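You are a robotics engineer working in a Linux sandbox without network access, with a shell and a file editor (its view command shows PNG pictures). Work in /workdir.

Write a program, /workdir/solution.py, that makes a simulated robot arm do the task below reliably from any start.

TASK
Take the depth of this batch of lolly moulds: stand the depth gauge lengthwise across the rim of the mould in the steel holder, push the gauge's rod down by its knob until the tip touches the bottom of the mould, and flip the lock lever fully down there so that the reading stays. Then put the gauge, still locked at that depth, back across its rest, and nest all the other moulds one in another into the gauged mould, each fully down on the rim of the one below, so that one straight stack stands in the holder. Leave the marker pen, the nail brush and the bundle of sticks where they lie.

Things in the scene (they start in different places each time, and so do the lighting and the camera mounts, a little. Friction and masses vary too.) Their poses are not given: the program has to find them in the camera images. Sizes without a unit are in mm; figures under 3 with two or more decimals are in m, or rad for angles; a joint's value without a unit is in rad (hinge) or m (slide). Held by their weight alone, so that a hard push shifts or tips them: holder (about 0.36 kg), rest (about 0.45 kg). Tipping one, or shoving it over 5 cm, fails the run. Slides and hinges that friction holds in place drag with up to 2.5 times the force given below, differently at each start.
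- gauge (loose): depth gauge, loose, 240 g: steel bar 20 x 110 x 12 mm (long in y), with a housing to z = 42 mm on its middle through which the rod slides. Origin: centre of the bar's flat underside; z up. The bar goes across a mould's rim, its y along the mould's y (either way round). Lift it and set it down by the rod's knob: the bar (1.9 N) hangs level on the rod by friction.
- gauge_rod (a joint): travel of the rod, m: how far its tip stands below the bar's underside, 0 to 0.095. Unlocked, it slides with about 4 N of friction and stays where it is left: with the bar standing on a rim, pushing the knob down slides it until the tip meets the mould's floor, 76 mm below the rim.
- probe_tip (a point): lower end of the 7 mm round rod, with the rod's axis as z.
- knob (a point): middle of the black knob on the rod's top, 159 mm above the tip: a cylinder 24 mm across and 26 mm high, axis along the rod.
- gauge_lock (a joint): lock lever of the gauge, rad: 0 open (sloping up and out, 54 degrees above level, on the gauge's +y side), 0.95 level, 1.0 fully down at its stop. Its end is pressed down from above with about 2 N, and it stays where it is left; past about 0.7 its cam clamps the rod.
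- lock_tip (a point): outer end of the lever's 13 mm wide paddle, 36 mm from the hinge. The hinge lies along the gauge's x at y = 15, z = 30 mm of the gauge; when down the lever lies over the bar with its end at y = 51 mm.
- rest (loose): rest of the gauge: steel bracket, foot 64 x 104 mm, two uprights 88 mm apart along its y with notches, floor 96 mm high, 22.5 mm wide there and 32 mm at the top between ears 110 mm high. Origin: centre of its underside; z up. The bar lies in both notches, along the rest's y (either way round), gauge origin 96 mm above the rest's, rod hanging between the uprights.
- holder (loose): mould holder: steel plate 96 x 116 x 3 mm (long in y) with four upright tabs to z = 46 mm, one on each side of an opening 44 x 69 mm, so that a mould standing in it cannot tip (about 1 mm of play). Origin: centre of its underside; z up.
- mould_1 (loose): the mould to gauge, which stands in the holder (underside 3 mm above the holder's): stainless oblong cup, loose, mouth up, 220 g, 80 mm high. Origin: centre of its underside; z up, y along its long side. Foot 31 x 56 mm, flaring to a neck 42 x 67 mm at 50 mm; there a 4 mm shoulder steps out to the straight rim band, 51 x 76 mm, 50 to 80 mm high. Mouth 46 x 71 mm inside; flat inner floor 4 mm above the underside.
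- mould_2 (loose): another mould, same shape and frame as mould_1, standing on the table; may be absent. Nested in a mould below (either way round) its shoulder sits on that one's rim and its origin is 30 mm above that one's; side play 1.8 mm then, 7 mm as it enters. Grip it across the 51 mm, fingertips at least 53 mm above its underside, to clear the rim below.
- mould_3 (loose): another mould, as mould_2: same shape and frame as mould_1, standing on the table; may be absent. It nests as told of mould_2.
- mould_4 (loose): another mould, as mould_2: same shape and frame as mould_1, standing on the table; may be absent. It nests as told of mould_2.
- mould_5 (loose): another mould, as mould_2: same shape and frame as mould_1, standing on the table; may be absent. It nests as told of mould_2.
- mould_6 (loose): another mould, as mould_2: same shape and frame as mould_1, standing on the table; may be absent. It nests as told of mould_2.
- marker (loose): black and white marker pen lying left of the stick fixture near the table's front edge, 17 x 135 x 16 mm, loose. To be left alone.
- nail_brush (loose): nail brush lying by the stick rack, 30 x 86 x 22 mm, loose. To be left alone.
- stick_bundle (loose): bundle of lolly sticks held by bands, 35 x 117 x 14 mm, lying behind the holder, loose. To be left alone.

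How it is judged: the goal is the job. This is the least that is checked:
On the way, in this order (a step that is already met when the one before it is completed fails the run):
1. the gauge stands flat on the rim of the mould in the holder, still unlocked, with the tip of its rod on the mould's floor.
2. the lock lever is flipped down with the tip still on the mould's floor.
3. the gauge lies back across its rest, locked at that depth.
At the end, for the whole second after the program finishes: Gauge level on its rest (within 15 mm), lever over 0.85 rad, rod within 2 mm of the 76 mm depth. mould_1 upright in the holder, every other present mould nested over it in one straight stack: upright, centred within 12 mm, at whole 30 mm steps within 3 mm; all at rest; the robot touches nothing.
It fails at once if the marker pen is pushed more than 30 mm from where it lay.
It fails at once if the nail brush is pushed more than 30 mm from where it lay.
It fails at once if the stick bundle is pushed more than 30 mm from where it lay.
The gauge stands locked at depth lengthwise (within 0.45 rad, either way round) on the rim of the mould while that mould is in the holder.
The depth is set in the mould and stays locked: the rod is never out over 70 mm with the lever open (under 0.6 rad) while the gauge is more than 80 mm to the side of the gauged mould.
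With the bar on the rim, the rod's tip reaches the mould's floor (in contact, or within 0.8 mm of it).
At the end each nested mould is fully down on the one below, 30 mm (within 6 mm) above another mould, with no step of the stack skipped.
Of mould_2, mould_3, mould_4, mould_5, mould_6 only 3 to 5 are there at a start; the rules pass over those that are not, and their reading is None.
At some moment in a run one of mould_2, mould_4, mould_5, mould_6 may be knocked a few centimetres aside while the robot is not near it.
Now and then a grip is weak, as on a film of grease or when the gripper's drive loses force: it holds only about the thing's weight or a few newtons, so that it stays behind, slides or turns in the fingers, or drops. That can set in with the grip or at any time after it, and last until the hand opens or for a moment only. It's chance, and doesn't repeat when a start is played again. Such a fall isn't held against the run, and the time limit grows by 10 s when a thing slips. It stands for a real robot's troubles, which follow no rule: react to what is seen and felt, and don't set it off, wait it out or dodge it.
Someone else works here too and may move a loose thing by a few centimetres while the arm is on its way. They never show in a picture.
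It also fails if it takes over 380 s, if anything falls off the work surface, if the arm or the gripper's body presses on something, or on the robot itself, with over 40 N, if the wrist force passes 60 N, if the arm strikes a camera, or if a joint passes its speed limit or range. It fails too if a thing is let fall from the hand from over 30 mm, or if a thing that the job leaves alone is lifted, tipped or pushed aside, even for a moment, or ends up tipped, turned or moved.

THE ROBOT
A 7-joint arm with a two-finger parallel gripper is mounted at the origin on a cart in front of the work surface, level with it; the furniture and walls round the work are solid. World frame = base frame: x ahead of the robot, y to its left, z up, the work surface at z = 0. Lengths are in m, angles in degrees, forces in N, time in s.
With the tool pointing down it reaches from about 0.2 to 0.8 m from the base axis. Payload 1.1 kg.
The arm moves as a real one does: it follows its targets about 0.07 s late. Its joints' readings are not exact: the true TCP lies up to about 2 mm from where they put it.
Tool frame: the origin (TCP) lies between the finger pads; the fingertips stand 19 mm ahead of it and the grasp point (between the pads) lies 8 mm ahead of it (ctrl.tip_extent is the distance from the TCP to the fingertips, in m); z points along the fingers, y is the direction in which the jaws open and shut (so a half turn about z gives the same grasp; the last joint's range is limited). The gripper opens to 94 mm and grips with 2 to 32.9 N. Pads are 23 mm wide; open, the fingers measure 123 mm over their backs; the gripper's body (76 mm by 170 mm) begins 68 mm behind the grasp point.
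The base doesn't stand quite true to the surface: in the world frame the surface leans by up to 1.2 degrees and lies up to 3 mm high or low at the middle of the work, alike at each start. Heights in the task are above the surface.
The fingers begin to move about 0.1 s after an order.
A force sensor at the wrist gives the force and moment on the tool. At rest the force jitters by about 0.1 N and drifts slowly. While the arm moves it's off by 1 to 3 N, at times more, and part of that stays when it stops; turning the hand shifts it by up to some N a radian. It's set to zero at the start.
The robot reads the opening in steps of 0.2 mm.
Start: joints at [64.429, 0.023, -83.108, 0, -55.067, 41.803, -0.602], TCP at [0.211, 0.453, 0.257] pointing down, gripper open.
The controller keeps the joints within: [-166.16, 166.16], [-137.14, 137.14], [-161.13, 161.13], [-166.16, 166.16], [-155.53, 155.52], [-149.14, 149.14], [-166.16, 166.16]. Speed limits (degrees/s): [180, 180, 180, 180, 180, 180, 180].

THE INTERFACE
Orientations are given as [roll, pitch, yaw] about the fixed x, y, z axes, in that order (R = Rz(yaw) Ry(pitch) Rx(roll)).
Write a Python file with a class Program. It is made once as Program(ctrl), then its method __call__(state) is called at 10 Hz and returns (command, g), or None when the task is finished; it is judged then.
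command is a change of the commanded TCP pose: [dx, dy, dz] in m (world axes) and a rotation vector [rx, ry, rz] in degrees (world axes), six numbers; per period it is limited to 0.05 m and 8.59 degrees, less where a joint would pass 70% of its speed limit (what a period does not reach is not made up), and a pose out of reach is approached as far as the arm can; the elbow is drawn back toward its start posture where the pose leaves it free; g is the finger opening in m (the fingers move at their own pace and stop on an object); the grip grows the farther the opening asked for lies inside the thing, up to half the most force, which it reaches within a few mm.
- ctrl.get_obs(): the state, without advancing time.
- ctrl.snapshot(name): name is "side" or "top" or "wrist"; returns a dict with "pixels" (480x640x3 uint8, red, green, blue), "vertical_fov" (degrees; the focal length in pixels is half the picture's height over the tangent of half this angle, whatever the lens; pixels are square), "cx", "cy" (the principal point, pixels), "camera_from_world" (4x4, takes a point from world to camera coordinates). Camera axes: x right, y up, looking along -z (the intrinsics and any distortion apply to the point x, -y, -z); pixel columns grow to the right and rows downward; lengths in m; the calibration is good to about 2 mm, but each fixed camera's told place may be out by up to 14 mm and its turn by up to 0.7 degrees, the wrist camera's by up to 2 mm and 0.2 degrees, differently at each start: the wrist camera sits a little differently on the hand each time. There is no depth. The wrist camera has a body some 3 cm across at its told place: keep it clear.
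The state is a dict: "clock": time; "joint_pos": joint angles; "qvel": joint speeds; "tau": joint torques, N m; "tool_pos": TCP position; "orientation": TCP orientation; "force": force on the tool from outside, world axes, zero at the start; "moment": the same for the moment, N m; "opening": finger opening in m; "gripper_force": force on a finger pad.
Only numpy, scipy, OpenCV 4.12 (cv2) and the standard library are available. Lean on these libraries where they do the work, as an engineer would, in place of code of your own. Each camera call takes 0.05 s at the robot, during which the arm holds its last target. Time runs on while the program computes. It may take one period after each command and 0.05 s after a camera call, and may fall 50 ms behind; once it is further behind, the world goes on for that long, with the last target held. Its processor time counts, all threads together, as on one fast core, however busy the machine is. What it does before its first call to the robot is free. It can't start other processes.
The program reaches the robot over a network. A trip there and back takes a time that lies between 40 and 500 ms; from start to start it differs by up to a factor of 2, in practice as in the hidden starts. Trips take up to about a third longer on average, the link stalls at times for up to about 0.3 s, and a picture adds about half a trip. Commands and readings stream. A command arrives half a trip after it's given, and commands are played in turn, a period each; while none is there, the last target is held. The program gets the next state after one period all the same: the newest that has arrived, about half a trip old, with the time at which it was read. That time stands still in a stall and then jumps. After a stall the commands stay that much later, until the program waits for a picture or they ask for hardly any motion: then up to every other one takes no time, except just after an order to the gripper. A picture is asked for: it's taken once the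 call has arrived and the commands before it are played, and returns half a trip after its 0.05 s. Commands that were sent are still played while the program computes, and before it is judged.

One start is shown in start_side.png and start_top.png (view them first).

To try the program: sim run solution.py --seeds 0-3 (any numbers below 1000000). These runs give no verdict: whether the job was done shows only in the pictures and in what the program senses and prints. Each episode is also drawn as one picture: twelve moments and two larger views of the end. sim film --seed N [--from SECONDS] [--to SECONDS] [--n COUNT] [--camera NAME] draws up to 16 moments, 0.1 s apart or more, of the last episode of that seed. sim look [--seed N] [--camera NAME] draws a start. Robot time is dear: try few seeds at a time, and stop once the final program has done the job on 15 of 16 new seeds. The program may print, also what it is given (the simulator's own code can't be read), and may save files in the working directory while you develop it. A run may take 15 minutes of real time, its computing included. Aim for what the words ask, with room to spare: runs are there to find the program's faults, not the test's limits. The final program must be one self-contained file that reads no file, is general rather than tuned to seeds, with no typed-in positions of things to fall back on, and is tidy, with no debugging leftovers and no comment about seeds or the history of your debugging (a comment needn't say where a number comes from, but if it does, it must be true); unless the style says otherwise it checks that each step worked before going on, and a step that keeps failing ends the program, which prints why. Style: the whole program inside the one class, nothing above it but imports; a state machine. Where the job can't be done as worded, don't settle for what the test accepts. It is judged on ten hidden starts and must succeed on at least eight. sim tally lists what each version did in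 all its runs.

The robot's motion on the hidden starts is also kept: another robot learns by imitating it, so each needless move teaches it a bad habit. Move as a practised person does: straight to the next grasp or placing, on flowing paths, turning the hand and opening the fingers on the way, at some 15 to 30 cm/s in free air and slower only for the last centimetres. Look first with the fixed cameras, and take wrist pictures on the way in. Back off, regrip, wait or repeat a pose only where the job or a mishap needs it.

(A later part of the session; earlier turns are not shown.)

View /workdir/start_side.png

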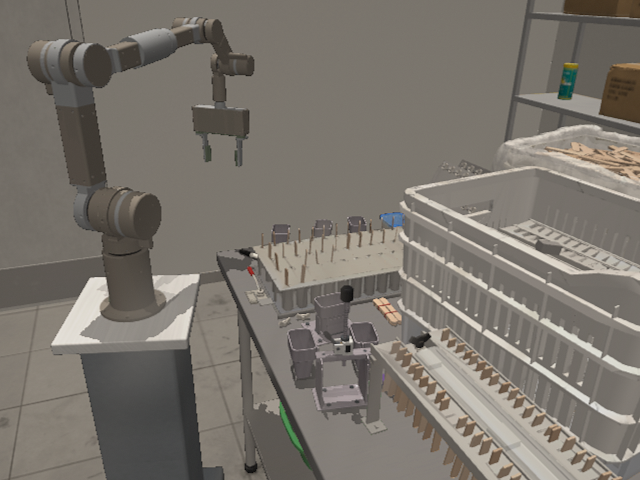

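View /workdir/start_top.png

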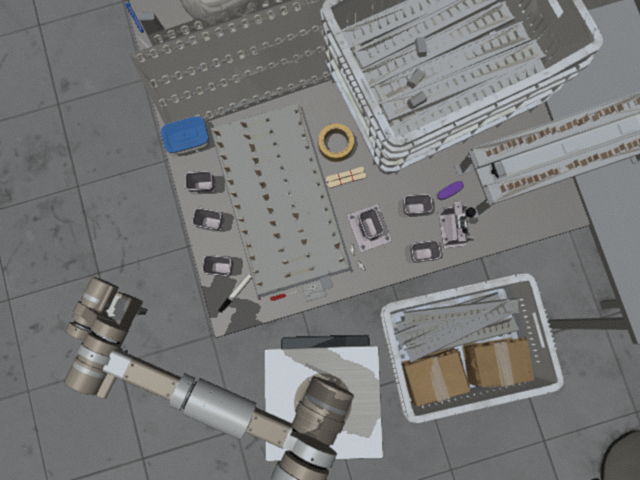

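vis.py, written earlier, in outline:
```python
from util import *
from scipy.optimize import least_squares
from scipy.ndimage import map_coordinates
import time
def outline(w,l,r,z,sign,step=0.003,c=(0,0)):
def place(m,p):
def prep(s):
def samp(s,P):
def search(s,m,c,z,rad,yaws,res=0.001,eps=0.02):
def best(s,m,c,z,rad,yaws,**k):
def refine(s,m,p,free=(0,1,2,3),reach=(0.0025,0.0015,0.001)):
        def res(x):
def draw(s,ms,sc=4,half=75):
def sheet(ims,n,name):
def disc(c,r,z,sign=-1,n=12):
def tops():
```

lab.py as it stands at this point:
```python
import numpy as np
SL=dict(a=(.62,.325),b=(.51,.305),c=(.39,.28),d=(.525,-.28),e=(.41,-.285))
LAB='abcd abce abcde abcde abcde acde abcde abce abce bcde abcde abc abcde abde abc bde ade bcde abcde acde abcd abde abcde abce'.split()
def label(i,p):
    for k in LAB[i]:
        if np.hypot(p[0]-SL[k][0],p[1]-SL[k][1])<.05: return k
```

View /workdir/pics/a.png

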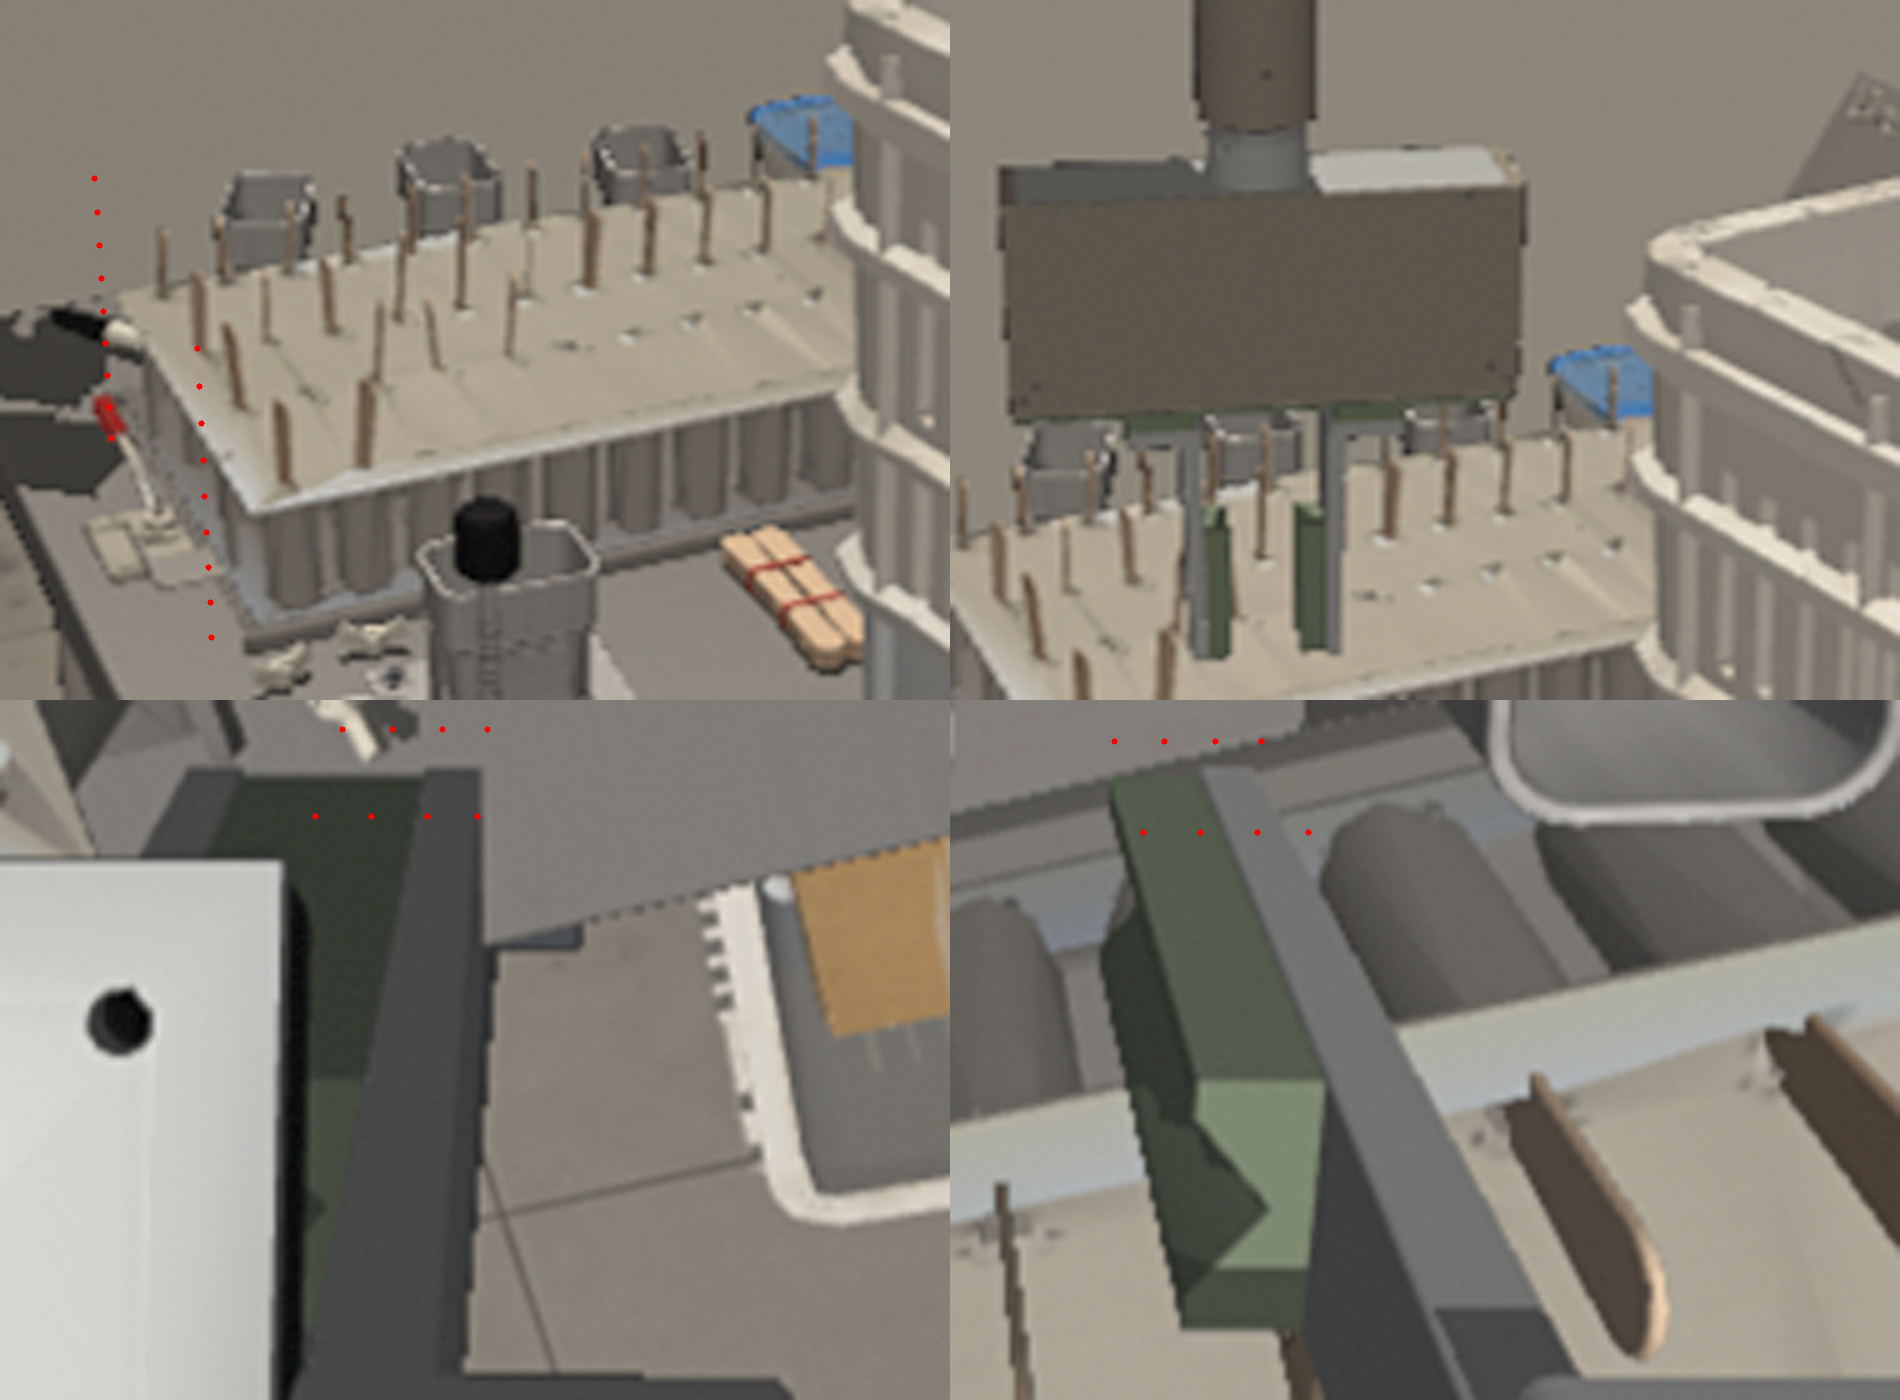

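```bash
cd /workdir; cat > t7.py <<'E'
from vis import *
bar=outline(.019,.109,0,.012,.6,.004);bar=bar[np.abs(bar[:,1])>.022]
G=np.vstack([bar,disc((0,.04),.003,.012,-1,12),disc((0,-.04),.003,.012,-1,12),disc((0,0),.009,.042,-1,16)])
R=np.vstack([outline(.064,.104,0,.004,.4,.004)]+[disc((a*.022,b*.028),.004,.004,-1,12) for a in(1,-1) for b in(1,-1)])
ims=[]
for k,f in enumerate(sorted(glob.glob('data/w_*'))):
    P,L=pickle.load(open(f,'rb'));W={p['tag']:p for p in P if p['cam']=='wrist'}
    o=[]
    for s in W.values():
        st=s['st'];T=np.eye(4);T[:3,:3]=Rot.from_euler('xyz',st['orientation'],degrees=True).as_matrix();T[:3,3]=st['tool_pos']
        o.append(np.linalg.inv(s['camera_from_world']@T)[:3,3])
    print(np.ptp(o,axis=0)*1000)
    for tag in('g90','g180'):
        s=W[tag];prep(s);Y=np.radians(np.arange(0,180,4))
        p,sc=best(s,G,(.45,-.385),.0995,.05,Y,eps=.04);q,i=refine(s,G,p,(0,1,3));q2,i2=refine(s,G,q)
        p,sc2=best(s,R,(.45,-.385),.0035,.05,Y,eps=.04);r,i3=refine(s,R,p,(0,1,3))
        print(tag,sc,q,i,q2,i2,sc2,r,i3)
        ims.append(draw(s,[(G,q),(R,r)],3))
sheet(ims,4,'pics/a.png')
E
python3 t7.py
```

View /workdir/pics/a.png

```text
[1.1967 2.0642 3.3779]
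g90 0.8029971 [ 0.446  -0.3964  0.0995  1.3341] 0.7125 [ 0.4461 -0.3971  0.0972  1.3318] 0.7125 0.49433422 [ 0.4488 -0.3975  0.0035  1.368 ] 0.5757575757575758
g180 0.50777525 [ 0.445  -0.3944  0.0995  1.3233] 0.65 [ 0.4446 -0.3945  0.0956  1.3238] 0.6625 0.6972778 [ 0.4472 -0.3961  0.0035  1.3665] 0.7651515151515151
[1.0997 1.4461 3.4756]
g90 0.7684282 [ 0.4629 -0.3959  0.0995  1.3402] 0.775 [ 0.4629 -0.3959  0.0995  1.3399] 0.7875 0.49995413 [ 0.4664 -0.3981  0.0035  1.3315] 0.5303030303030303
g180 0.53283584 [ 0.4625 -0.3935  0.0995  1.3281] 0.5375 [ 0.4627 -0.3934  0.1018  1.3278] 0.5 0.81811136 [ 0.466  -0.3954  0.0035  1.33  ] 0.803030303030303
[1.1713 1.3926 3.7538]
g90 0.4696202 [ 0.4457 -0.3923  0.0995  1.3557] 0.6625 [ 0.4457 -0.392   0.1002  1.3557] 0.6125 0.45865116 [ 0.445  -0.3927  0.0035  1.3466] 0.5
g180 0.43988538 [ 0.4181 -0.4006  0.0995  2.3404] 0.5375 [ 0.4202 -0.401   0.1087  2.3366] 0.5125 0.72943634 [ 0.4462 -0.3911  0.0035  1.3484] 0.7045454545454546
[1.0538 1.4956 3.3584]
g90 0.61327827 [ 0.4588 -0.388   0.0995  1.7865] 0.775 [ 0.4588 -0.3881  0.0992  1.7862] 0.775 0.39179647 [ 0.4585 -0.3875  0.0035  1.7961] 0.4621212121212121
g180 0.47138697 [ 0.46   -0.3846  0.0995  1.7919] 0.65 [ 0.4602 -0.3848  0.1017  1.7919] 0.6375 0.5759549 [ 0.4599 -0.3837  0.0035  1.7959] 0.6515151515151515
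```

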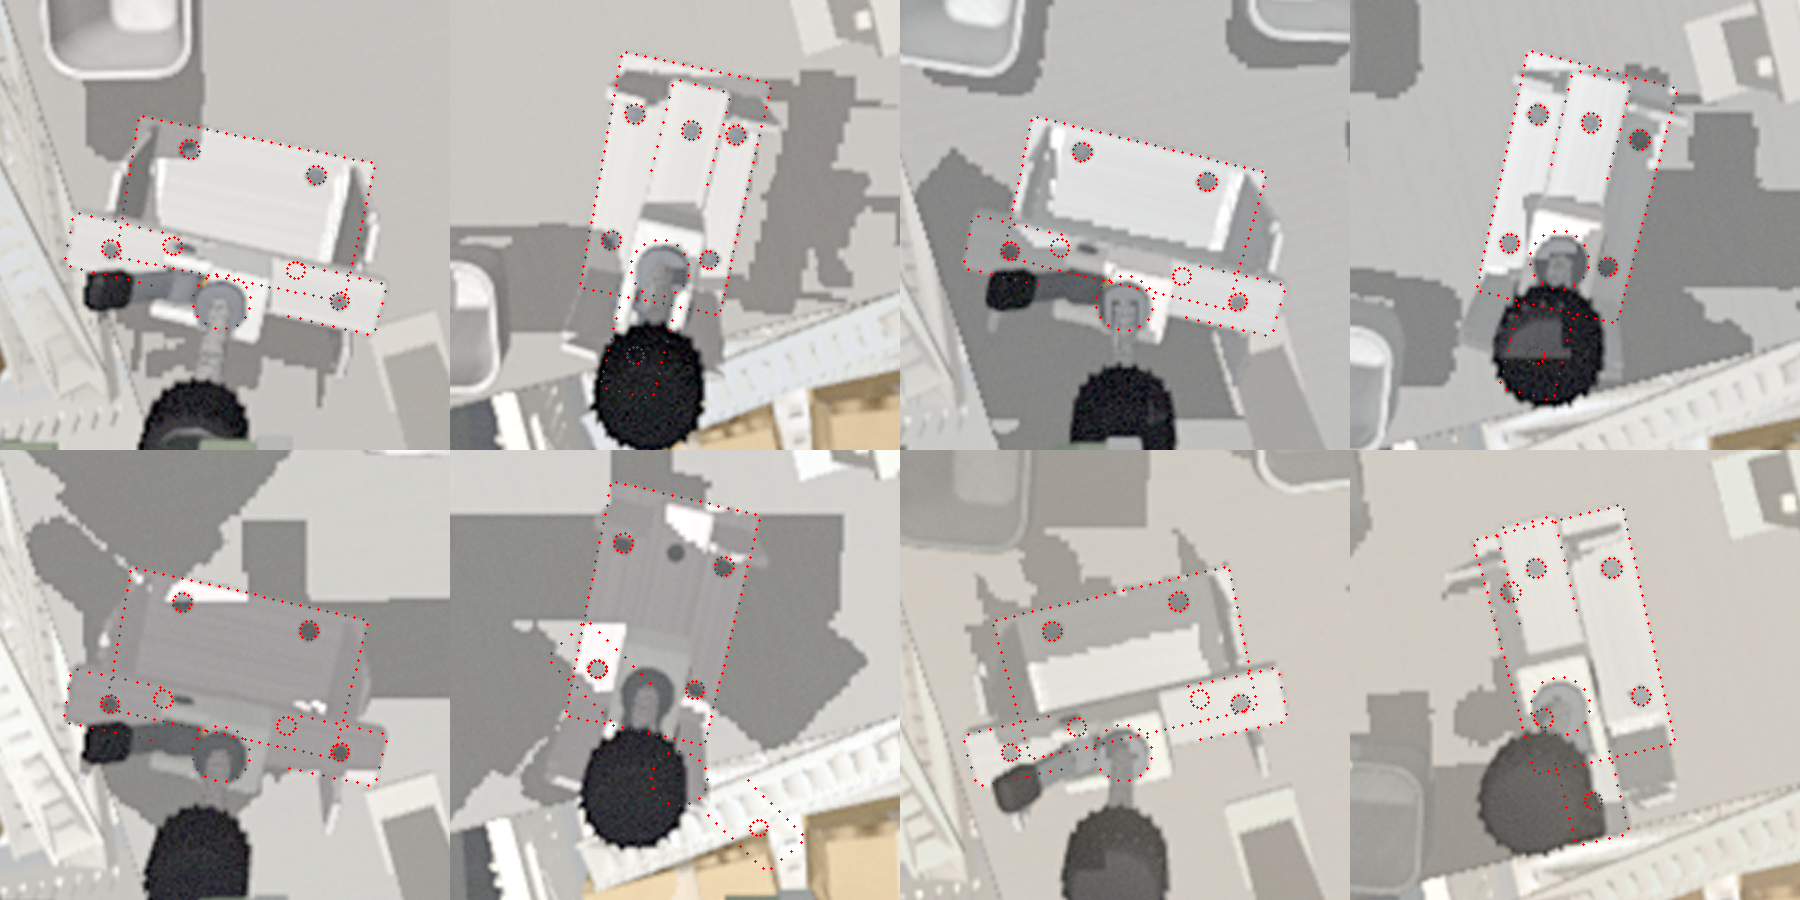

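```bash
cd /workdir; python3 -c "
from vis import *
for f in sorted(glob.glob('data/w_*'))[::3]:
  P,L=pickle.load(open(f,'rb'));M=None
  for s in P:
    if s['cam']!='wrist':continue
    st=s['st'];T=np.eye(4);T[:3,:3]=Rot.from_euler('xyz',st['orientation'],degrees=True).as_matrix();T[:3,3]=st['tool_pos']
    if M is None: M=s['camera_from_world']@T
    T2=np.linalg.inv(s['camera_from_world'])@M
    nx=[l[0] for l in L if l[0]['clock']>st['clock']][:1]
    print(s['tag'],(T2[:3,3]-T[:3,3])*1000,Rot.from_matrix(T2[:3,:3]@T[:3,:3].T).as_rotvec(degrees=True),(T[:3,3]-s['p'])*1000,[((n['tool_pos']-s['p'])*1000,n['clock']-st['clock']) for n in nx])
"
```

```text
start [0. 0. 0.] [ 0. -0.  0.] [ 0.0305 -0.0087 -0.0034] [(array([ 0.0218, -0.003 ,  0.0032]), 0.09999999999999987)]
m1 [0.4257 0.4394 2.3326] [ 0.1209 -0.1672 -0.04  ] [-0.1394  0.8277  2.2104] [(array([-0.1635,  0.7958,  1.5928]), 0.09160000000000013)]
m2 [-0.2284 -0.1736 -0.7859] [-0.0099  0.0124 -0.0214] [-0.5317 -1.0327 -2.5088] [(array([-0.1728, -0.833 , -1.951 ]), 0.10000000000000053)]
m3 [0.0613 0.5232 0.0363] [ 0.0298 -0.0569  0.0234] [0.5963 1.5702 3.2722] [(array([0.7669, 1.2842, 3.3024]), 0.10000000000000053)]
h90 [-1.4521  0.4818 -0.8146] [ 0.0474  0.1396 -0.0272] [-0.8389  0.0645  0.7631] [(array([-0.0169, -0.2021,  0.8019]), 0.5167000000000002)]
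g_far [ 0.2632 -0.1129 -0.0056] [-0.0305 -0.0463 -0.022 ] [0.5163 0.4218 1.1796] [(array([0.4713, 0.4563, 1.157 ]), 0.10829999999999984)]
g90 [ 0.0871 -0.0814 -0.1606] [-0.0119 -0.0127 -0.0365] [-0.5219 -0.5554 -0.3419] [(array([-0.5211, -0.5366, -0.3739]), 0.5167000000000002)]
g180 [-0.7097 -0.8552 -0.25  ] [ 0.0143  0.02   -0.0643] [0.5726 0.0085 1.6701] [(array([0.6805, 0.1697, 1.7605]), 0.5083000000000002)]
h180 [-0.6424  0.2035  1.1977] [-0.0145 -0.0388 -0.0027] [-0.3425  1.2885  1.3937] []
start [-0.  0.  0.] [ 0. -0.  0.] [-0.0121 -0.0055 -0.0028] [(array([-0.0031, -0.0038, -0.0098]), 0.10000000000000009)]
m1 [0.3967 0.5231 2.2524] [ 0.117  -0.1613 -0.032 ] [-0.1419  0.8673  2.3782] [(array([-0.0944,  0.711 ,  1.652 ]), 0.10000000000000009)]
m2 [-0.2625 -0.1812 -0.8509] [-0.0116  0.0155 -0.0255] [-0.7316 -0.8492 -2.6008] [(array([-0.4142, -0.6532, -2.0824]), 0.10000000000000009)]
m3 [0.2314 0.1858 0.019 ] [ 0.0268 -0.0569 -0.0058] [0.5769 1.3883 2.8737] [(array([0.5922, 1.389 , 2.8991]), 0.09999999999999964)]
h90 [-1.4258  0.4538 -0.7925] [ 0.0433  0.137  -0.0266] [-0.9055  0.0867  0.7326] [(array([-0.0528, -0.2165,  0.8093]), 0.4750000000000014)]
g_far [ 0.25  -0.13   0.011] [-0.0334 -0.0471 -0.0227] [0.4258 0.3831 1.1625] [(array([0.502, 0.341, 1.2  ]), 0.09999999999999964)]
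g90 [ 0.0554 -0.0871 -0.0711] [-0.0159 -0.0128 -0.0291] [-0.493  -0.5405 -0.3436] [(array([-0.4915, -0.5203, -0.3439]), 0.47499999999999964)]
g180 [-0.3111 -0.3773 -0.3008] [ 0.0204  0.0237 -0.0039] [ 0.136  -0.436   1.6442] [(array([0.7424, 0.1084, 1.8376]), 0.47499999999999964)]
h180 [-0.6356  0.2338  1.1641] [-0.0102 -0.0337 -0.0014] [-0.37    1.2831  1.535 ] []
```

```bash
cd /workdir; cat > solution.py <<'E'
import cv2
import numpy as np
from scipy.optimize import least_squares
from scipy.spatial.transform import Rotation


class Program:
    """Gauge the mould in the holder, put the gauge back, nest the other moulds."""

    TABLE_ORIGIN_Z = 0.0005
    TABLE_SLOPE = (0.009, 0.0033)
    WORK_CENTRE, WORK_REACH = (0.51, 0.0), (0.22, 0.48)

    PERIOD = 0.1
    FAST, BRISK, SLOW, CREEP = 0.27, 0.15, 0.05, 0.012
    TURN_RATE = np.radians(70)
    GRASP_AHEAD, FINGER = 0.008, 0.0145

    MOULD_H, MOULD_W, NEST_STEP, HOLDER_Z = 0.080, 0.051, 0.030, 0.003
    MOULD_GRIP_Z = 0.074
    OVER_STICKS = 0.145
    REST_Z, EARS_Z = 0.096, 0.110
    KNOB_Z, KNOB_W, DEPTH = 0.159, 0.024, 0.076
    TRIES = 4

    class Failure(Exception):
        pass

    def __init__(self, ctrl):
        cv2.setNumThreads(1)
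        self.ctrl = ctrl
        self.table = np.eye(4)
        self.table[:3, :3] = Rotation.from_rotvec([self.TABLE_SLOPE[1], -self.TABLE_SLOPE[0], 0]).as_matrix()
        self.table[2, 3] = self.TABLE_ORIGIN_Z
        self.build_models()
        self.tries = {}
        self.nested = 0
        self.locked = False
        self.opening = 0.094
        self.state = None
        self.speed = 0.0
        self.machine = self.run()

    def __call__(self, state):
        self.read(state)
        return next(self.machine, None)

    def run(self):
        step = self.survey
        try:
            while step:
                self.note(step.__name__)
                step = yield from step()
            print("done: gauge locked on its rest, %d moulds nested" % self.nested)
        except self.Failure as why:
            print("stopped:", why)

    def note(self, *a):
        pass

    def attempt(self, what):
        self.tries[what] = self.tries.get(what, 0) + 1
        if self.tries[what] > self.TRIES:
            raise self.Failure("could not " + what)

    # ------------------------------------------------------------ states

    def survey(self):
        self.target = self.tool.copy()
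        self.attitude = Rotation.from_euler("xyz", self.state["orientation"], degrees=True)
        hand = np.eye(4)
        hand[:3, :3], hand[:3, 3] = self.attitude.as_matrix(), self.state["tool_pos"]
        start = self.state["clock"]
        self.mount = self.ctrl.snapshot("wrist")["camera_from_world"] @ hand
        view = self.picture("top")
        self.lag = float(np.clip((self.state["clock"] - start) / 2, 0.2, 0.8))
        self.stack = self.spot_holder(view)
        self.gauge = self.spot_gauge(view)
        self.rest = self.gauge * [1, 1, 0, 1]
        self.moulds = self.spot_moulds(view)
        self.note(self.lag, self.stack, self.gauge, np.array(self.moulds))
        yield from ()
        return self.take_gauge

    def take_gauge(self):
        self.attempt("pick up the gauge")
        yaw = self.facing(self.gauge, self.gauge[3], -np.pi / 2)
        hover = self.offset([*self.gauge[:2], 0.315, yaw], 0.010)
        self.opening = 0.070
        yield from self.glide([(hover, self.FAST)])
        view = self.picture("wrist")
        self.gauge = self.locate(view, self.bar_model, self.gauge, 0.06, 0.35, "the gauge")
        self.rest = self.gauge * [1, 1, 0, 1]
        self.travel = self.rod_travel(view, self.gauge)
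        yield from self.grip_knob()
        return self.stand_gauge

    def grip_knob(self):
        yaw = self.facing(self.gauge, self.gauge[3], self.target[3])
        z = self.gauge[2] + self.KNOB_Z - self.travel + self.GRASP_AHEAD - 0.002
        grip = np.array([*self.gauge[:2], z, yaw])
        self.opening = 0.050
        path = [(self.raised(grip, 0.035), self.BRISK)] if self.target[2] > z + 0.035 else []
        yield from self.glide(path + [(grip, 0.08)])
        ok = yield from self.close(self.KNOB_W)
        self.held = self.relative(self.tool, self.gauge)
        return ok

    def stand_gauge(self):
        rim = self.raised(self.stack, self.MOULD_H)
        bar_z = max(self.EARS_Z + 0.025, rim[2] + self.travel + 0.025)
        above = self.hand_for([*rim[:2], bar_z, rim[3]], self.target[3])
        lift = np.array([*self.target[:2], above[2], self.target[3]])
        yield from self.glide([(lift, 0.10), (self.offset(above, 0.05), self.FAST)])
        view = self.picture("wrist")
        self.stack = self.locate(view, self.rim_model, self.stack, 0.06, 0.5, "the mould in the holder")
        self.see_held_gauge(view)
        rim = self.raised(self.stack, self.MOULD_H)
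        stand = self.hand_for(rim, self.target[3])
        bottom = self.raised(stand, self.travel - self.DEPTH)
        yield from self.glide([(np.r_[stand[:2], above[2], stand[3]], self.BRISK),
                               (self.raised(stand, 0.01), 0.12), (self.raised(bottom, 0.004), self.SLOW)])
        yield from self.press(bottom[2] - 0.006, 16.0)
        self.gauge = rim
        return self.lock_gauge

    def lock_gauge(self):
        yield from self.release(0.050)
        view = self.picture("wrist")
        self.gauge = self.locate(view, self.bar_model, self.gauge, 0.02, 0.35, "the gauge on the mould")
        self.travel = self.rod_travel(view, self.gauge)
        side, angle = self.lever(view, self.gauge)
        yaw = self.target[3]
        centre = np.r_[self.compose(self.tool, self.held)[:2], self.gauge[2:]]
        def at(y, z):
            return np.r_[self.compose(centre, [0, side * (y - 0.025 - self.FINGER), z + self.ctrl.tip_extent, 0])[:3], yaw]
        yield from self.glide([(at(0.035, 0.064), self.SLOW), (at(0.041, 0.050), 0.04), (at(0.044, 0.040), 0.03), (at(0.044, 0.036), 0.02)])
        yield from self.press(at(0.044, 0.026)[2], 10.0)
        self.travel = self.DEPTH
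        z = self.gauge[2] + self.KNOB_Z - self.travel + self.GRASP_AHEAD - 0.002
        yield from self.glide([(np.r_[centre[:2], z, yaw], 0.10)])
        view = self.picture("wrist")
        self.gauge = self.locate(view, self.bar_model, self.gauge, 0.02, 0.35, "the gauge on the mould")
        self.rod_travel(view, self.gauge)
        side, angle = self.lever(view, self.gauge)
        yield from self.grip_knob()
        return self.return_gauge

    def return_gauge(self):
        bar_z = self.HOLDER_Z + self.MOULD_H + self.DEPTH + 0.025
        above = self.hand_for([*self.rest[:2], bar_z, self.rest[3]], self.target[3])
        lift = np.array([*self.target[:2], above[2], self.target[3]])
        yield from self.glide([(lift, self.BRISK), (above, self.FAST)])
        view = self.picture("wrist")
        self.rest = self.locate(view, self.rest_model, self.rest, 0.06, 0.35, "the rest")
        self.see_held_gauge(view)
        self.gauge = self.raised(self.rest, self.REST_Z)
        lay = self.hand_for(self.gauge, self.target[3])
        yield from self.glide([(self.raised(lay, 0.05), self.BRISK), (self.raised(lay, 0.022), self.BRISK), (self.raised(lay, 0.001), self.SLOW)])
        yield from self.press(lay[2] - 0.006, 5.0)
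        yield from self.release(0.060)
        self.clear_z = lay[2] + 0.045
        return self.take_mould

    def take_mould(self):
        if not self.moulds:
            return self.finish
        self.moulds.sort(key=lambda m: np.hypot(*(m[:2] - self.stack[:2])))
        mould = self.moulds.pop(0)
        yaw = self.facing(mould, mould[3] + np.pi / 2, -np.pi / 2)
        hover = self.offset([*mould[:2], 0.17, yaw], 0.02)
        self.opening = 0.072
        yield from self.glide(self.route(hover, self.clear_z))
        view = self.picture("wrist")
        mould = self.locate(view, self.rim_model, mould, 0.06, 0.5, "a mould")
        grip = np.array([*mould[:2], self.MOULD_GRIP_Z, self.facing(mould, mould[3] + np.pi / 2, self.target[3])])
        yield from self.glide([(self.raised(grip, 0.05), self.BRISK), (self.raised(grip, 0.02), self.BRISK), (grip, 0.08)])
        ok = yield from self.close(self.MOULD_W)
        self.held = self.relative(self.tool, mould)
        return self.nest_mould

    def nest_mould(self):
        top = self.raised(self.stack, self.NEST_STEP * self.nested)
        far = np.hypot(*(self.target[:2] - top[:2])) > 0.25
        z = max(top[2] + self.MOULD_H + 0.025, self.OVER_STICKS if far else 0.125)
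        above = self.hand_for([*top[:2], z, top[3]], -np.pi)
        side = np.sign(self.relative(above, self.target)[1])
        hover = self.compose(above, [0, side * 0.075, 0, 0])
        lift = np.array([*self.target[:2], self.target[2] + (self.OVER_STICKS if far else 0.11), self.target[3]])
        yield from self.glide([(lift, 0.2), (hover, self.FAST)])
        view = self.picture("wrist")
        top = self.locate(view, self.rim_model, top, 0.05, 0.5, "the stack")
        self.stack = np.r_[top[:2], self.HOLDER_Z, top[3]]
        seat = self.hand_for(self.raised(top, self.NEST_STEP), self.target[3])
        yield from self.glide([(np.r_[seat[:2], above[2], seat[3]], self.BRISK), (self.raised(seat, 0.05), 0.08), (self.raised(seat, 0.02), 0.08), (self.raised(seat, 0.001), self.SLOW)])
        yield from self.press(seat[2] - 0.006, 5.0)
        yield from self.release(0.072)
        self.nested += 1
        self.clear_z = seat[2] + 0.045
        return self.take_mould

    def finish(self):
        yield from self.glide([(self.offset(self.raised(self.target, 0.08), 0.02), self.BRISK)])
        view = self.picture("wrist")
        top = self.raised(self.stack, self.NEST_STEP * self.nested)
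        self.locate(view, self.rim_model, top, 0.05, 0.5, "the stack")
        self.picture("top")
        return None

    # ------------------------------------------------------------ motion

    def read(self, state):
        turn = self.table[:3, :3].T
        x_axis = turn @ Rotation.from_euler("xyz", state["orientation"], degrees=True).apply([1, 0, 0])
        tool = np.r_[turn @ (state["tool_pos"] - self.table[:3, 3]), np.arctan2(x_axis[1], x_axis[0])]
        if self.state is not None and state["clock"] > self.state["clock"]:
            self.speed = np.linalg.norm(tool[:3] - self.tool[:3]) / (state["clock"] - self.state["clock"])
        self.state, self.tool = state, tool

    def command(self, pose):
        turn = self.table[:3, :3]
        attitude = Rotation.from_matrix(turn) * Rotation.from_euler("xyz", [np.pi, 0, pose[3]])
        step = np.r_[turn @ (pose[:3] - self.target[:3]), (attitude * self.attitude.inv()).as_rotvec(degrees=True)]
        self.target, self.attitude = np.array(pose), attitude
        return step, self.opening

    def glide(self, path):
        poses, times = [self.target], [0.0]
        for pose, speed in path:
            move = pose - poses[-1]
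            times.append(times[-1] + max(np.linalg.norm(move[:3]) / speed, abs(move[3]) / self.TURN_RATE, 1e-3))
            poses.append(pose)
        kernel = np.array([1, 2, 2, 1]) / 6
        ticks = np.arange(-2, np.ceil(times[-1] / self.PERIOD) + 4) * self.PERIOD
        track = [np.convolve(np.interp(ticks, times, axis), kernel, "valid") for axis in np.transpose(poses)]
        for pose in np.transpose(track):
            yield self.command(pose)

    def route(self, goal, clear_z):
        here = self.target
        up = np.array([*here[:2], max(clear_z, here[2]), here[3]])
        way = goal[:2] - here[:2]
        far = np.linalg.norm(way)
        over = np.r_[here[:2] + way * min(0.08 / far, 0.7), max(up[2], goal[2]), here[3] + (goal[3] - here[3]) * min(0.08 / far, 0.7)]
        return [(up, self.BRISK), (over, self.FAST), (goal, self.FAST)]

    def hold(self, seconds):
        until = self.state["clock"] + seconds
        while self.state["clock"] < until:
            yield self.command(self.target)

    def press(self, lowest, force):
        while self.target[2] > lowest and self.state["force"][2] < force:
            yield self.command(self.raised(self.target, -0.006 * self.PERIOD))
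        yield from self.hold(self.lag)
        self.note("press", self.tool, self.target, lowest, self.state["force"])

    def close(self, width):
        self.opening = width - 0.012
        yield from self.hold(self.lag + 0.4)
        self.note("close", self.tool, self.target, self.state["opening"], self.state["gripper_force"])
        return abs(self.state["opening"] - width) < 0.004

    def release(self, opening):
        self.opening = opening
        yield from self.hold(0.3)

    # ------------------------------------------------------------ poses

    @staticmethod
    def raised(pose, dz):
        return np.asarray(pose, float) + [0, 0, dz, 0]

    @staticmethod
    def compose(a, b):
        c, s = np.cos(a[3]), np.sin(a[3])
        return np.array([a[0] + c * b[0] - s * b[1], a[1] + s * b[0] + c * b[1], a[2] + b[2], a[3] + b[3]])

    def relative(self, a, b):
        return self.compose([0, 0, 0, -a[3]], np.subtract(b, [a[0], a[1], a[2], 0]))

    def offset(self, hand, ahead):
        return self.compose(hand, [ahead, 0, 0, 0])

    @staticmethod
    def facing(place, yaw, prefer):
        middle = np.arctan2(place[1], place[0]) - np.pi
        options = yaw + np.pi * np.arange(-6, 7)
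        options = options[np.abs(options - middle) < np.radians(160)]
        return options[np.abs(options - prefer).argmin()]

    def hand_for(self, pose, prefer):
        yaw = self.facing(pose, pose[3] - self.held[3], prefer)
        return self.compose([*pose[:3], yaw], [*-self.held[:3], 0])

    # ------------------------------------------------------------ vision

    @staticmethod
    def outline(width, length, radius, z, weight, step=0.003):
        rows, a, b = [], width / 2 - radius, length / 2 - radius
        n = round(np.pi / 2 * radius / step)
        for k, (sx, sy) in enumerate([(1, 1), (-1, 1), (-1, -1), (1, -1)]):
            for t in (k + (np.arange(n) + 0.5) / max(n, 1)) * np.pi / 2:
                rows.append([sx * a + radius * np.cos(t), sy * b + radius * np.sin(t), z, np.cos(t), np.sin(t), weight])
        for s in (1, -1):
            rows += [[s * width / 2, y, z, s, 0, weight] for y in np.linspace(-b, b, 2 * int(2 * b / step) + 1)[1::2]]
            rows += [[x, s * length / 2, z, 0, s, weight] for x in np.linspace(-a, a, 2 * int(2 * a / step) + 1)[1::2]]
        return np.array(rows)

    @staticmethod
    def disc(x, y, z, radius, weight, n=12):
        t = np.arange(n) * 2 * np.pi / n
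        return np.c_[x + radius * np.cos(t), y + radius * np.sin(t), np.full(n, z), np.cos(t), np.sin(t), np.full(n, weight)]

    def build_models(self):
        outline, disc = self.outline, self.disc
        corners = [(1, 1), (-1, 1), (-1, -1), (1, -1)]
        self.rim_model = np.vstack([outline(0.0517, 0.0766, 0.012, 0.08, 1), outline(0.0467, 0.0716, 0.010, 0.08, -1)])
        bar = outline(0.019, 0.109, 0, 0.012, 0.6, 0.004)
        self.bar_model = np.vstack([bar[np.abs(bar[:, 1]) > 0.022], disc(0, 0.04, 0.012, 0.003, -1),
                                    disc(0, -0.04, 0.012, 0.003, -1), disc(0, 0, 0.042, 0.009, -1, 16)])
        self.rest_model = np.vstack([outline(0.064, 0.104, 0, 0.004, 0.4, 0.004)]
                                    + [disc(a * 0.022, b * 0.028, 0.004, 0.004, -1) for a, b in corners])
        self.far_mould = np.vstack([outline(0.0535, 0.0785, 0.013, 0.08, 0.7), outline(0.044, 0.069, 0.009, 0.08, -1),
                                    outline(0.027, 0.052, 0.006, 0.004, 0.7)])
        self.far_holder = np.vstack([outline(0.096, 0.116, 0, 0, 1, 0.004)]
                                    + [disc(a * 0.037, b * 0.046, 0, 0.0045, -2, 8) for a, b in corners])
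        self.far_gauge = np.vstack([self.bar_model * [1, 1, 1, 1, 1, 0.8], disc(0, 0, 0.14, 0.013, -2, 20),
                                    outline(0.064, 0.104, 0, -0.092, 0.4, 0.005)])
        self.ring = outline(0.049, 0.074, 0.011, 0.08, 1)

    def picture(self, name):
        shot = self.ctrl.snapshot(name)
        self.read(self.ctrl.get_obs())
        return self.develop(shot)

    def develop(self, shot):
        view = dict(shot, camera=shot["camera_from_world"] @ self.table,
                    focal=shot["pixels"].shape[0] / 2 / np.tan(np.radians(shot["vertical_fov"]) / 2),
                    shade=np.log(shot["pixels"].astype(np.float32) @ np.full(3, 1 / 3, np.float32) + 8))
        eye = np.linalg.inv(view["camera"])
        hand = eye @ self.mount
        view["eye"], view["hand"] = eye[:3, 3], np.r_[hand[:3, 3], np.arctan2(hand[1, 0], hand[0, 0])]
        return view

    @staticmethod
    def project(view, points):
        p = points @ view["camera"][:3, :3].T + view["camera"][:3, 3]
        return np.stack([view["cx"] - view["focal"] * p[..., 0] / p[..., 2],
                         view["cy"] + view["focal"] * p[..., 1] / p[..., 2]], -1)

    def sample(self, view, points):
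        uv = self.project(view, points).astype(np.float32)
        return cv2.remap(view["shade"], uv, None, cv2.INTER_LINEAR, borderMode=cv2.BORDER_REPLICATE)

    @staticmethod
    def place(model, pose):
        c, s = np.cos(pose[3]), np.sin(pose[3])
        turn = np.array([[c, -s, 0], [s, c, 0], [0, 0, 1]])
        return model[:, :3] @ turn.T + pose[:3], model[:, 3:5] @ turn[:, :2].T

    def search(self, view, model, centre, reach, yaws, count, cell=0.001, soft=0.03, apart=0.02):
        half = int(np.hypot(model[:, 0], model[:, 1]).max() / cell) + 2
        xs, ys = (c + np.arange(-n - half, n + half + 1) * cell
                  for c, n in zip(centre, (np.broadcast_to(reach, 2) / cell).astype(int)))
        grid = np.dstack([*np.meshgrid(xs, ys, indexing="ij"), np.zeros((len(xs), len(ys)))])
        xs, ys = xs[half:-half], ys[half:-half]
        total = np.zeros((len(yaws), len(xs), len(ys)), np.float32)
        for z in np.unique(model[:, 2]):
            grid[..., 2] = centre[2] + z
            slope = np.dstack(np.gradient(cv2.GaussianBlur(self.sample(view, grid), (0, 0), 0.7)))
            slope /= np.sqrt((slope ** 2).sum(2, keepdims=True) + soft ** 2)
            layer = model[model[:, 2] == z]
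            for scores, yaw in zip(total, yaws):
                points, normals = self.place(layer, np.array([0, 0, 0, yaw]))
                template = np.zeros((2 * half + 1, 2 * half + 1, 2), np.float32)
                np.add.at(template, tuple(np.round(points[:, :2].T / cell).astype(int) + half), -normals[:, :2] * layer[:, 5:])
                scores += cv2.matchTemplate(slope, template, cv2.TM_CCORR)
        best, found = total.max(0) / np.abs(model[:, 5]).sum(), []
        for _ in range(count):
            i, j = np.unravel_index(best.argmax(), best.shape)
            if best[i, j] > 0:
                found.append((float(best[i, j]), np.array([xs[i], ys[j], centre[2], yaws[total[:, i, j].argmax()]])))
            cv2.circle(best, (int(j), int(i)), int(apart / cell), -1, -1)
        return found

    def refine(self, view, model, pose, free=(0, 1, 3)):
        pose, free = np.array(pose, float), list(free)
        for reach in (0.003, 0.002, 0.0015):
            points, normals = self.place(model, pose)
            t = np.arange(-reach, reach + 1e-6, 0.00025)
            profile = self.sample(view, points[:, None] + normals[:, None] * t[:, None])
            step, t = (profile[:, :-4] - profile[:, 4:]) * np.sign(model[:, 5:]), t[2:-2]
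            peak, where = step.max(1), step.argmax(1)
            mass = np.clip(step - 0.6 * peak[:, None], 0, None) + 1e-9
            edge = points + normals * ((mass * t).sum(1) / mass.sum(1))[:, None]
            seen = self.project(view, edge)
            across = (self.project(view, edge + 1e-4 * np.cross(normals, [0, 0, 1])) - seen)[:, ::-1] * [1, -1]
            trust = ((where > 0) & (where < len(t) - 1) & (peak > 0.012)) * np.minimum(peak / 0.04, 1)
            across *= (trust / np.linalg.norm(across, axis=1))[:, None]

            def misfit(values):
                pose[free] = values
                return ((self.project(view, self.place(model, pose)[0]) - seen) * across).sum(1)

            fit = least_squares(misfit, pose[free], loss="cauchy", f_scale=0.5, max_nfev=8,
                                x_scale=np.array([0.001, 0.001, 0.003, 0.02])[free])
            pose[free] = fit.x
        return float(np.mean(np.abs(fit.fun) < 0.7 * trust)), pose

    def locate(self, view, model, guess, reach, least, what):
        yaws = guess[3] + np.radians(np.arange(-24, 25, 4))
        found = self.search(view, model, guess[:3], reach, yaws, 2)
        score, pose = found[0]
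        fit, pose = self.refine(view, model, pose)
        fit2, free = self.refine(view, model, pose, (0, 1, 2, 3))
        self.note(what, "%.2f/%.2f fit %.2f %.2f" % (score, found[-1][0], fit, fit2), pose, "d", (pose - guess) * 1000, "free", (free - pose) * 1000)
        if fit < 0.3:
            raise self.Failure("could not find " + what)
        return pose

    def see_held_gauge(self, view):
        guess = self.compose(view["hand"], self.held)
        pose = self.locate(view, self.bar_model, guess, 0.008, 0.4, "the gauge in the hand")
        self.held = self.relative(view["hand"], pose)

    def rod_travel(self, view, gauge):
        """From the knob's lower outline, on the camera's side."""
        toward = np.arctan2(*(view["eye"] - gauge[:3])[1::-1])
        t = toward + np.radians(np.arange(-60, 61, 6))
        normals = np.c_[np.cos(t), np.sin(t), 0 * t]
        travels = np.arange(-0.01, 0.095, 0.0005)
        points = gauge[:3] + 0.012 * normals + np.outer(self.KNOB_Z - 0.013 - travels, [0, 0, 1])[:, None]
        inside, outside = (self.sample(view, points + d * normals) for d in (-0.0008, 0.0008))
        score = np.tanh((outside - inside) / 0.6).mean(1)
        mass = np.clip(score - 0.8 * score.max(), 0, None)
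        self.note("travel", mass @ travels / mass.sum(), score.max())
        return mass @ travels / mass.sum()

    def lever(self, view, gauge):
        """Side of the gauge the lever is on and its angle, from the black paddle."""
        angles = np.arange(-0.1, 1.11, 0.025)
        r, x = (g.ravel() for g in np.meshgrid(np.linspace(0.027, 0.035, 5), np.linspace(-0.006, 0.006, 7)))
        slope = 0.95 - angles[:, None]
        dark = []
        for side in (1, -1):
            local = np.dstack([x + 0 * slope, side * (0.015 + r * np.cos(slope)), 0.030 + r * np.sin(slope)])
            points = Rotation.from_euler("z", gauge[3]).apply(local.reshape(-1, 3)).reshape(local.shape) + gauge[:3]
            dark.append(self.sample(view, points).mean(1))
        side, k = np.unravel_index(np.argmin(dark), (2, len(angles)))
        self.note("lever", 1 - 2 * side, angles[k], np.min(dark, 1))
        return 1 - 2 * side, angles[k]

    def sweep(self, view, model, z, count, soft):
        return self.search(view, model, (*self.WORK_CENTRE, z), self.WORK_REACH, np.radians(np.arange(0, 180, 7.5)), count, 0.002, soft)

    def spot_holder(self, view):
        score, pose = self.sweep(view, self.far_holder, self.HOLDER_Z, 1, 0.05)[0]
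        if score < 0.45:
            raise self.Failure("could not find the holder")
        return pose

    def spot_gauge(self, view):
        knob = self.disc(0, 0, 0.14, 0.005, 1)
        return max(self.sweep(view, self.far_gauge, self.REST_Z, 5, 0.1),
                   key=lambda f: f[0] - 0.25 * self.sample(view, self.place(knob, f[1])[0][None]).mean())[1]

    def spot_moulds(self, view):
        rated = []
        for score, pose in self.sweep(view, self.far_mould, 0, 30, 0.06):
            if min(np.hypot(*(pose[:2] - other[:2])) for other in (self.stack, self.rest)) > 0.065:
                rated.append((36 * score + self.mould_likeness(view, pose), pose))
        moulds = []
        for merit, pose in sorted(rated, key=lambda r: -r[0]):
            if all(np.hypot(*(pose[:2] - m[:2])) > 0.048 for m in moulds):
                self.note("merit", merit, pose)
                if merit < 22:
                    break
                moulds.append(pose)
        return moulds

    def mould_likeness(self, view, pose):
        options = []
        for shift in np.array(np.meshgrid([-0.002, 0, 0.002], [-0.002, 0, 0.002], [0], [-0.05, 0, 0.05])).reshape(4, -1).T:
            points, normals = self.place(self.ring, pose + shift)
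            far = normals[:, :2] @ (pose[:2] - view["eye"][:2]) > 0
            shade = self.sample(view, points[:, None] + normals[:, None] * np.array([0, 0.005, -0.005, -0.009, 0.016, 0.022])[:, None])
            outer, inner = np.tanh((shade[:, :1] - shade[:, 1:3]) / 0.15).T
            options.append((inner[far].mean() + outer.mean(), inner, outer, shade, far))
        _, inner, outer, shade, far = max(options, key=lambda o: o[0])
        wall, around = shade[far, 2:4], shade[:, 4:]
        return (7 * inner[far].mean() + 8 * outer.mean() + 7 * inner[~far].mean() - 6 * np.minimum(inner, outer).mean()
                + 8 * (np.median(around) - np.median(wall)) - 10 * wall.std() - 170 * np.median(np.abs(np.diff(around, axis=0))))
E
cat > dev.py <<'E'
import sys, os, pickle, time
sys.path.insert(0,'/workdir')
import numpy as np
import solution
np.set_printoptions(precision=4,suppress=True,linewidth=220)
class Program(solution.Program):
    def __init__(s,ctrl):
        s.log=[];s.pics=[];s.notes=[];super().__init__(ctrl)
    def note(s,*a):
        t=' '.join(str(x) for x in ('%.1f'%s.state['clock'],)+a);s.notes.append(t);print(t)
    def develop(s,shot):
        s.pics.append(dict(shot,t=s.state['clock'],mount=s.mount));return super().develop(shot)
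    def __call__(s,st):
        try: r=super().__call__(st)
        except Exception:
            import traceback;traceback.print_exc(file=sys.stdout);r=None
        s.log.append(np.r_[st['clock'],s.tool,s.target,st['force'],st['opening'],st['gripper_force'],s.opening,st['moment']])
        if r is None:
            n='/workdir/data/r_%d.pk'%os.getpid();pickle.dump((s.pics,np.array(s.log),s.notes),open(n,'wb'));print(n)
        return r
E
cat > t8.py <<'E'
from vis import *
from lab import *
import solution
p=solution.Program(None);p.mount=np.eye(4)
for i,d in enumerate(tops()):
    v=p.develop(d['top']);t0=time.time();N=[]
    p.note=lambda *a:N.append((round(a[1],1),label(i,a[2])))
    p.stack=p.spot_holder(v);p.rest=g=p.spot_gauge(v);p.spot_moulds(v)
    print(i,p.stack[:2],g[:2],LAB[i],[(float(a),b) for a,b in N],round(time.time()-t0,2))
E
python3 t8.py
```

```text
0 [ 0.48 -0.17] [ 0.446 -0.404] abcd [(30.299999237060547, 'c'), (29.700000762939453, 'a'), (29.0, 'd'), (28.200000762939453, 'b'), (11.399999618530273, None)] 1.19
1 [ 0.494 -0.152] [ 0.458 -0.392] abce [(35.70000076293945, 'b'), (34.400001525878906, 'a'), (31.100000381469727, 'c'), (30.0, 'e'), (16.100000381469727, None)] 1.19
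2 [ 0.502 -0.162] [ 0.466 -0.394] abcde [(30.5, 'b'), (30.299999237060547, 'a'), (28.600000381469727, 'e'), (27.799999237060547, 'c'), (26.200000762939453, 'd'), (10.800000190734863, None)] 1.18
3 [ 0.482 -0.126] [ 0.448 -0.364] abcde [(31.299999237060547, 'd'), (30.399999618530273, 'b'), (29.5, 'a'), (28.899999618530273, 'c'), (26.899999618530273, 'e'), (15.0, None)] 1.18
4 [ 0.488 -0.144] [ 0.464 -0.382] abcde [(39.20000076293945, 'e'), (35.900001525878906, 'c'), (32.5, 'b'), (31.299999237060547, 'd'), (31.200000762939453, 'a'), (13.600000381469727, 'b')] 1.19
5 [ 0.502 -0.152] [ 0.446 -0.386] acde [(31.899999618530273, 'a'), (31.200000762939453, 'e'), (30.399999618530273, 'd'), (23.899999618530273, 'c'), (16.0, None)] 1.17
6 [ 0.474 -0.158] [ 0.462 -0.402] abcde [(32.900001525878906, 'a'), (30.799999237060547, 'b'), (29.799999237060547, 'd'), (29.700000762939453, 'e'), (28.100000381469727, 'c'), (16.299999237060547, None)] 1.16
7 [ 0.472 -0.152] [ 0.468 -0.384] abce [(32.599998474121094, 'a'), (30.100000381469727, 'c'), (29.799999237060547, 'b'), (28.299999237060547, 'e'), (13.800000190734863, None)] 1.13
8 [ 0.492 -0.154] [ 0.488 -0.39 ] abce [(34.29999923706055, 'a'), (31.399999618530273, 'b'), (29.600000381469727, 'e'), (29.600000381469727, 'c'), (23.5, 'a'), (21.0, None)] 1.14
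9 [ 0.47 -0.14] [ 0.434 -0.388] bcde [(38.400001525878906, 'b'), (37.70000076293945, 'd'), (33.599998474121094, 'c'), (33.099998474121094, 'e'), (17.399999618530273, None)] 1.17
10 [ 0.46  -0.162] [ 0.45  -0.392] abcde [(31.600000381469727, 'b'), (30.299999237060547, 'a'), (30.200000762939453, 'd'), (29.200000762939453, 'e'), (26.899999618530273, 'c'), (17.799999237060547, None)] 1.18
11 [ 0.496 -0.142] [ 0.48  -0.388] abc [(28.100000381469727, 'b'), (28.0, 'a'), (23.0, 'c'), (11.699999809265137, None)] 1.18
12 [ 0.508 -0.126] [ 0.472 -0.374] abcde [(32.599998474121094, 'b'), (32.400001525878906, 'a'), (30.399999618530273, 'e'), (30.200000762939453, 'd'), (29.100000381469727, 'c'), (14.600000381469727, None)] 1.17
13 [ 0.512 -0.14 ] [ 0.472 -0.376] abde [(33.0, 'b'), (31.100000381469727, 'a'), (30.700000762939453, 'd'), (29.299999237060547, 'e'), (14.5, None)] 1.16
14 [ 0.492 -0.144] [ 0.476 -0.378] abc [(33.29999923706055, 'c'), (31.5, 'b'), (26.5, 'a'), (18.700000762939453, None)] 1.17
15 [ 0.494 -0.13 ] [ 0.47 -0.38] bde [(31.100000381469727, 'b'), (30.700000762939453, 'd'), (26.600000381469727, 'e'), (20.899999618530273, None)] 1.14
16 [ 0.48  -0.166] [ 0.454 -0.414] ade [(34.70000076293945, 'a'), (32.599998474121094, 'd'), (31.899999618530273, 'e'), (16.899999618530273, None)] 1.14
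17 [ 0.444 -0.134] [ 0.46  -0.388] bcde [(30.600000381469727, 'd'), (30.600000381469727, 'e'), (27.5, 'b'), (27.299999237060547, 'c'), (11.0, None)] 1.16
18 [ 0.468 -0.128] [ 0.456 -0.372] abcde [(30.200000762939453, 'd'), (30.0, 'a'), (29.799999237060547, 'b'), (26.5, 'c'), (25.700000762939453, 'e'), (19.700000762939453, None)] 1.16
19 [ 0.516 -0.13 ] [ 0.466 -0.366] acde [(32.099998474121094, 'd'), (28.399999618530273, 'e'), (27.299999237060547, 'a'), (26.600000381469727, 'c'), (17.700000762939453, None)] 1.16
20 [ 0.482 -0.17 ] [ 0.45 -0.41] abcd [(27.200000762939453, 'd'), (24.100000381469727, 'b'), (24.0, 'a'), (22.700000762939453, 'c'), (13.199999809265137, 'b')] 1.16
21 [ 0.514 -0.122] [ 0.446 -0.374] abde [(31.600000381469727, 'e'), (30.899999618530273, 'b'), (30.600000381469727, 'd'), (27.600000381469727, 'a'), (14.0, None)] 1.14
22 [ 0.482 -0.164] [ 0.444 -0.402] abcde [(33.400001525878906, 'b'), (32.79999923706055, 'a'), (29.399999618530273, 'd'), (28.299999237060547, 'c'), (27.100000381469727, 'e'), (10.600000381469727, None)] 1.11
23 [ 0.472 -0.16 ] [ 0.464 -0.396] abce [(38.5, 'b'), (36.20000076293945, 'a'), (33.0, 'c'), (24.899999618530273, 'e'), (12.899999618530273, None)] 1.12
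```

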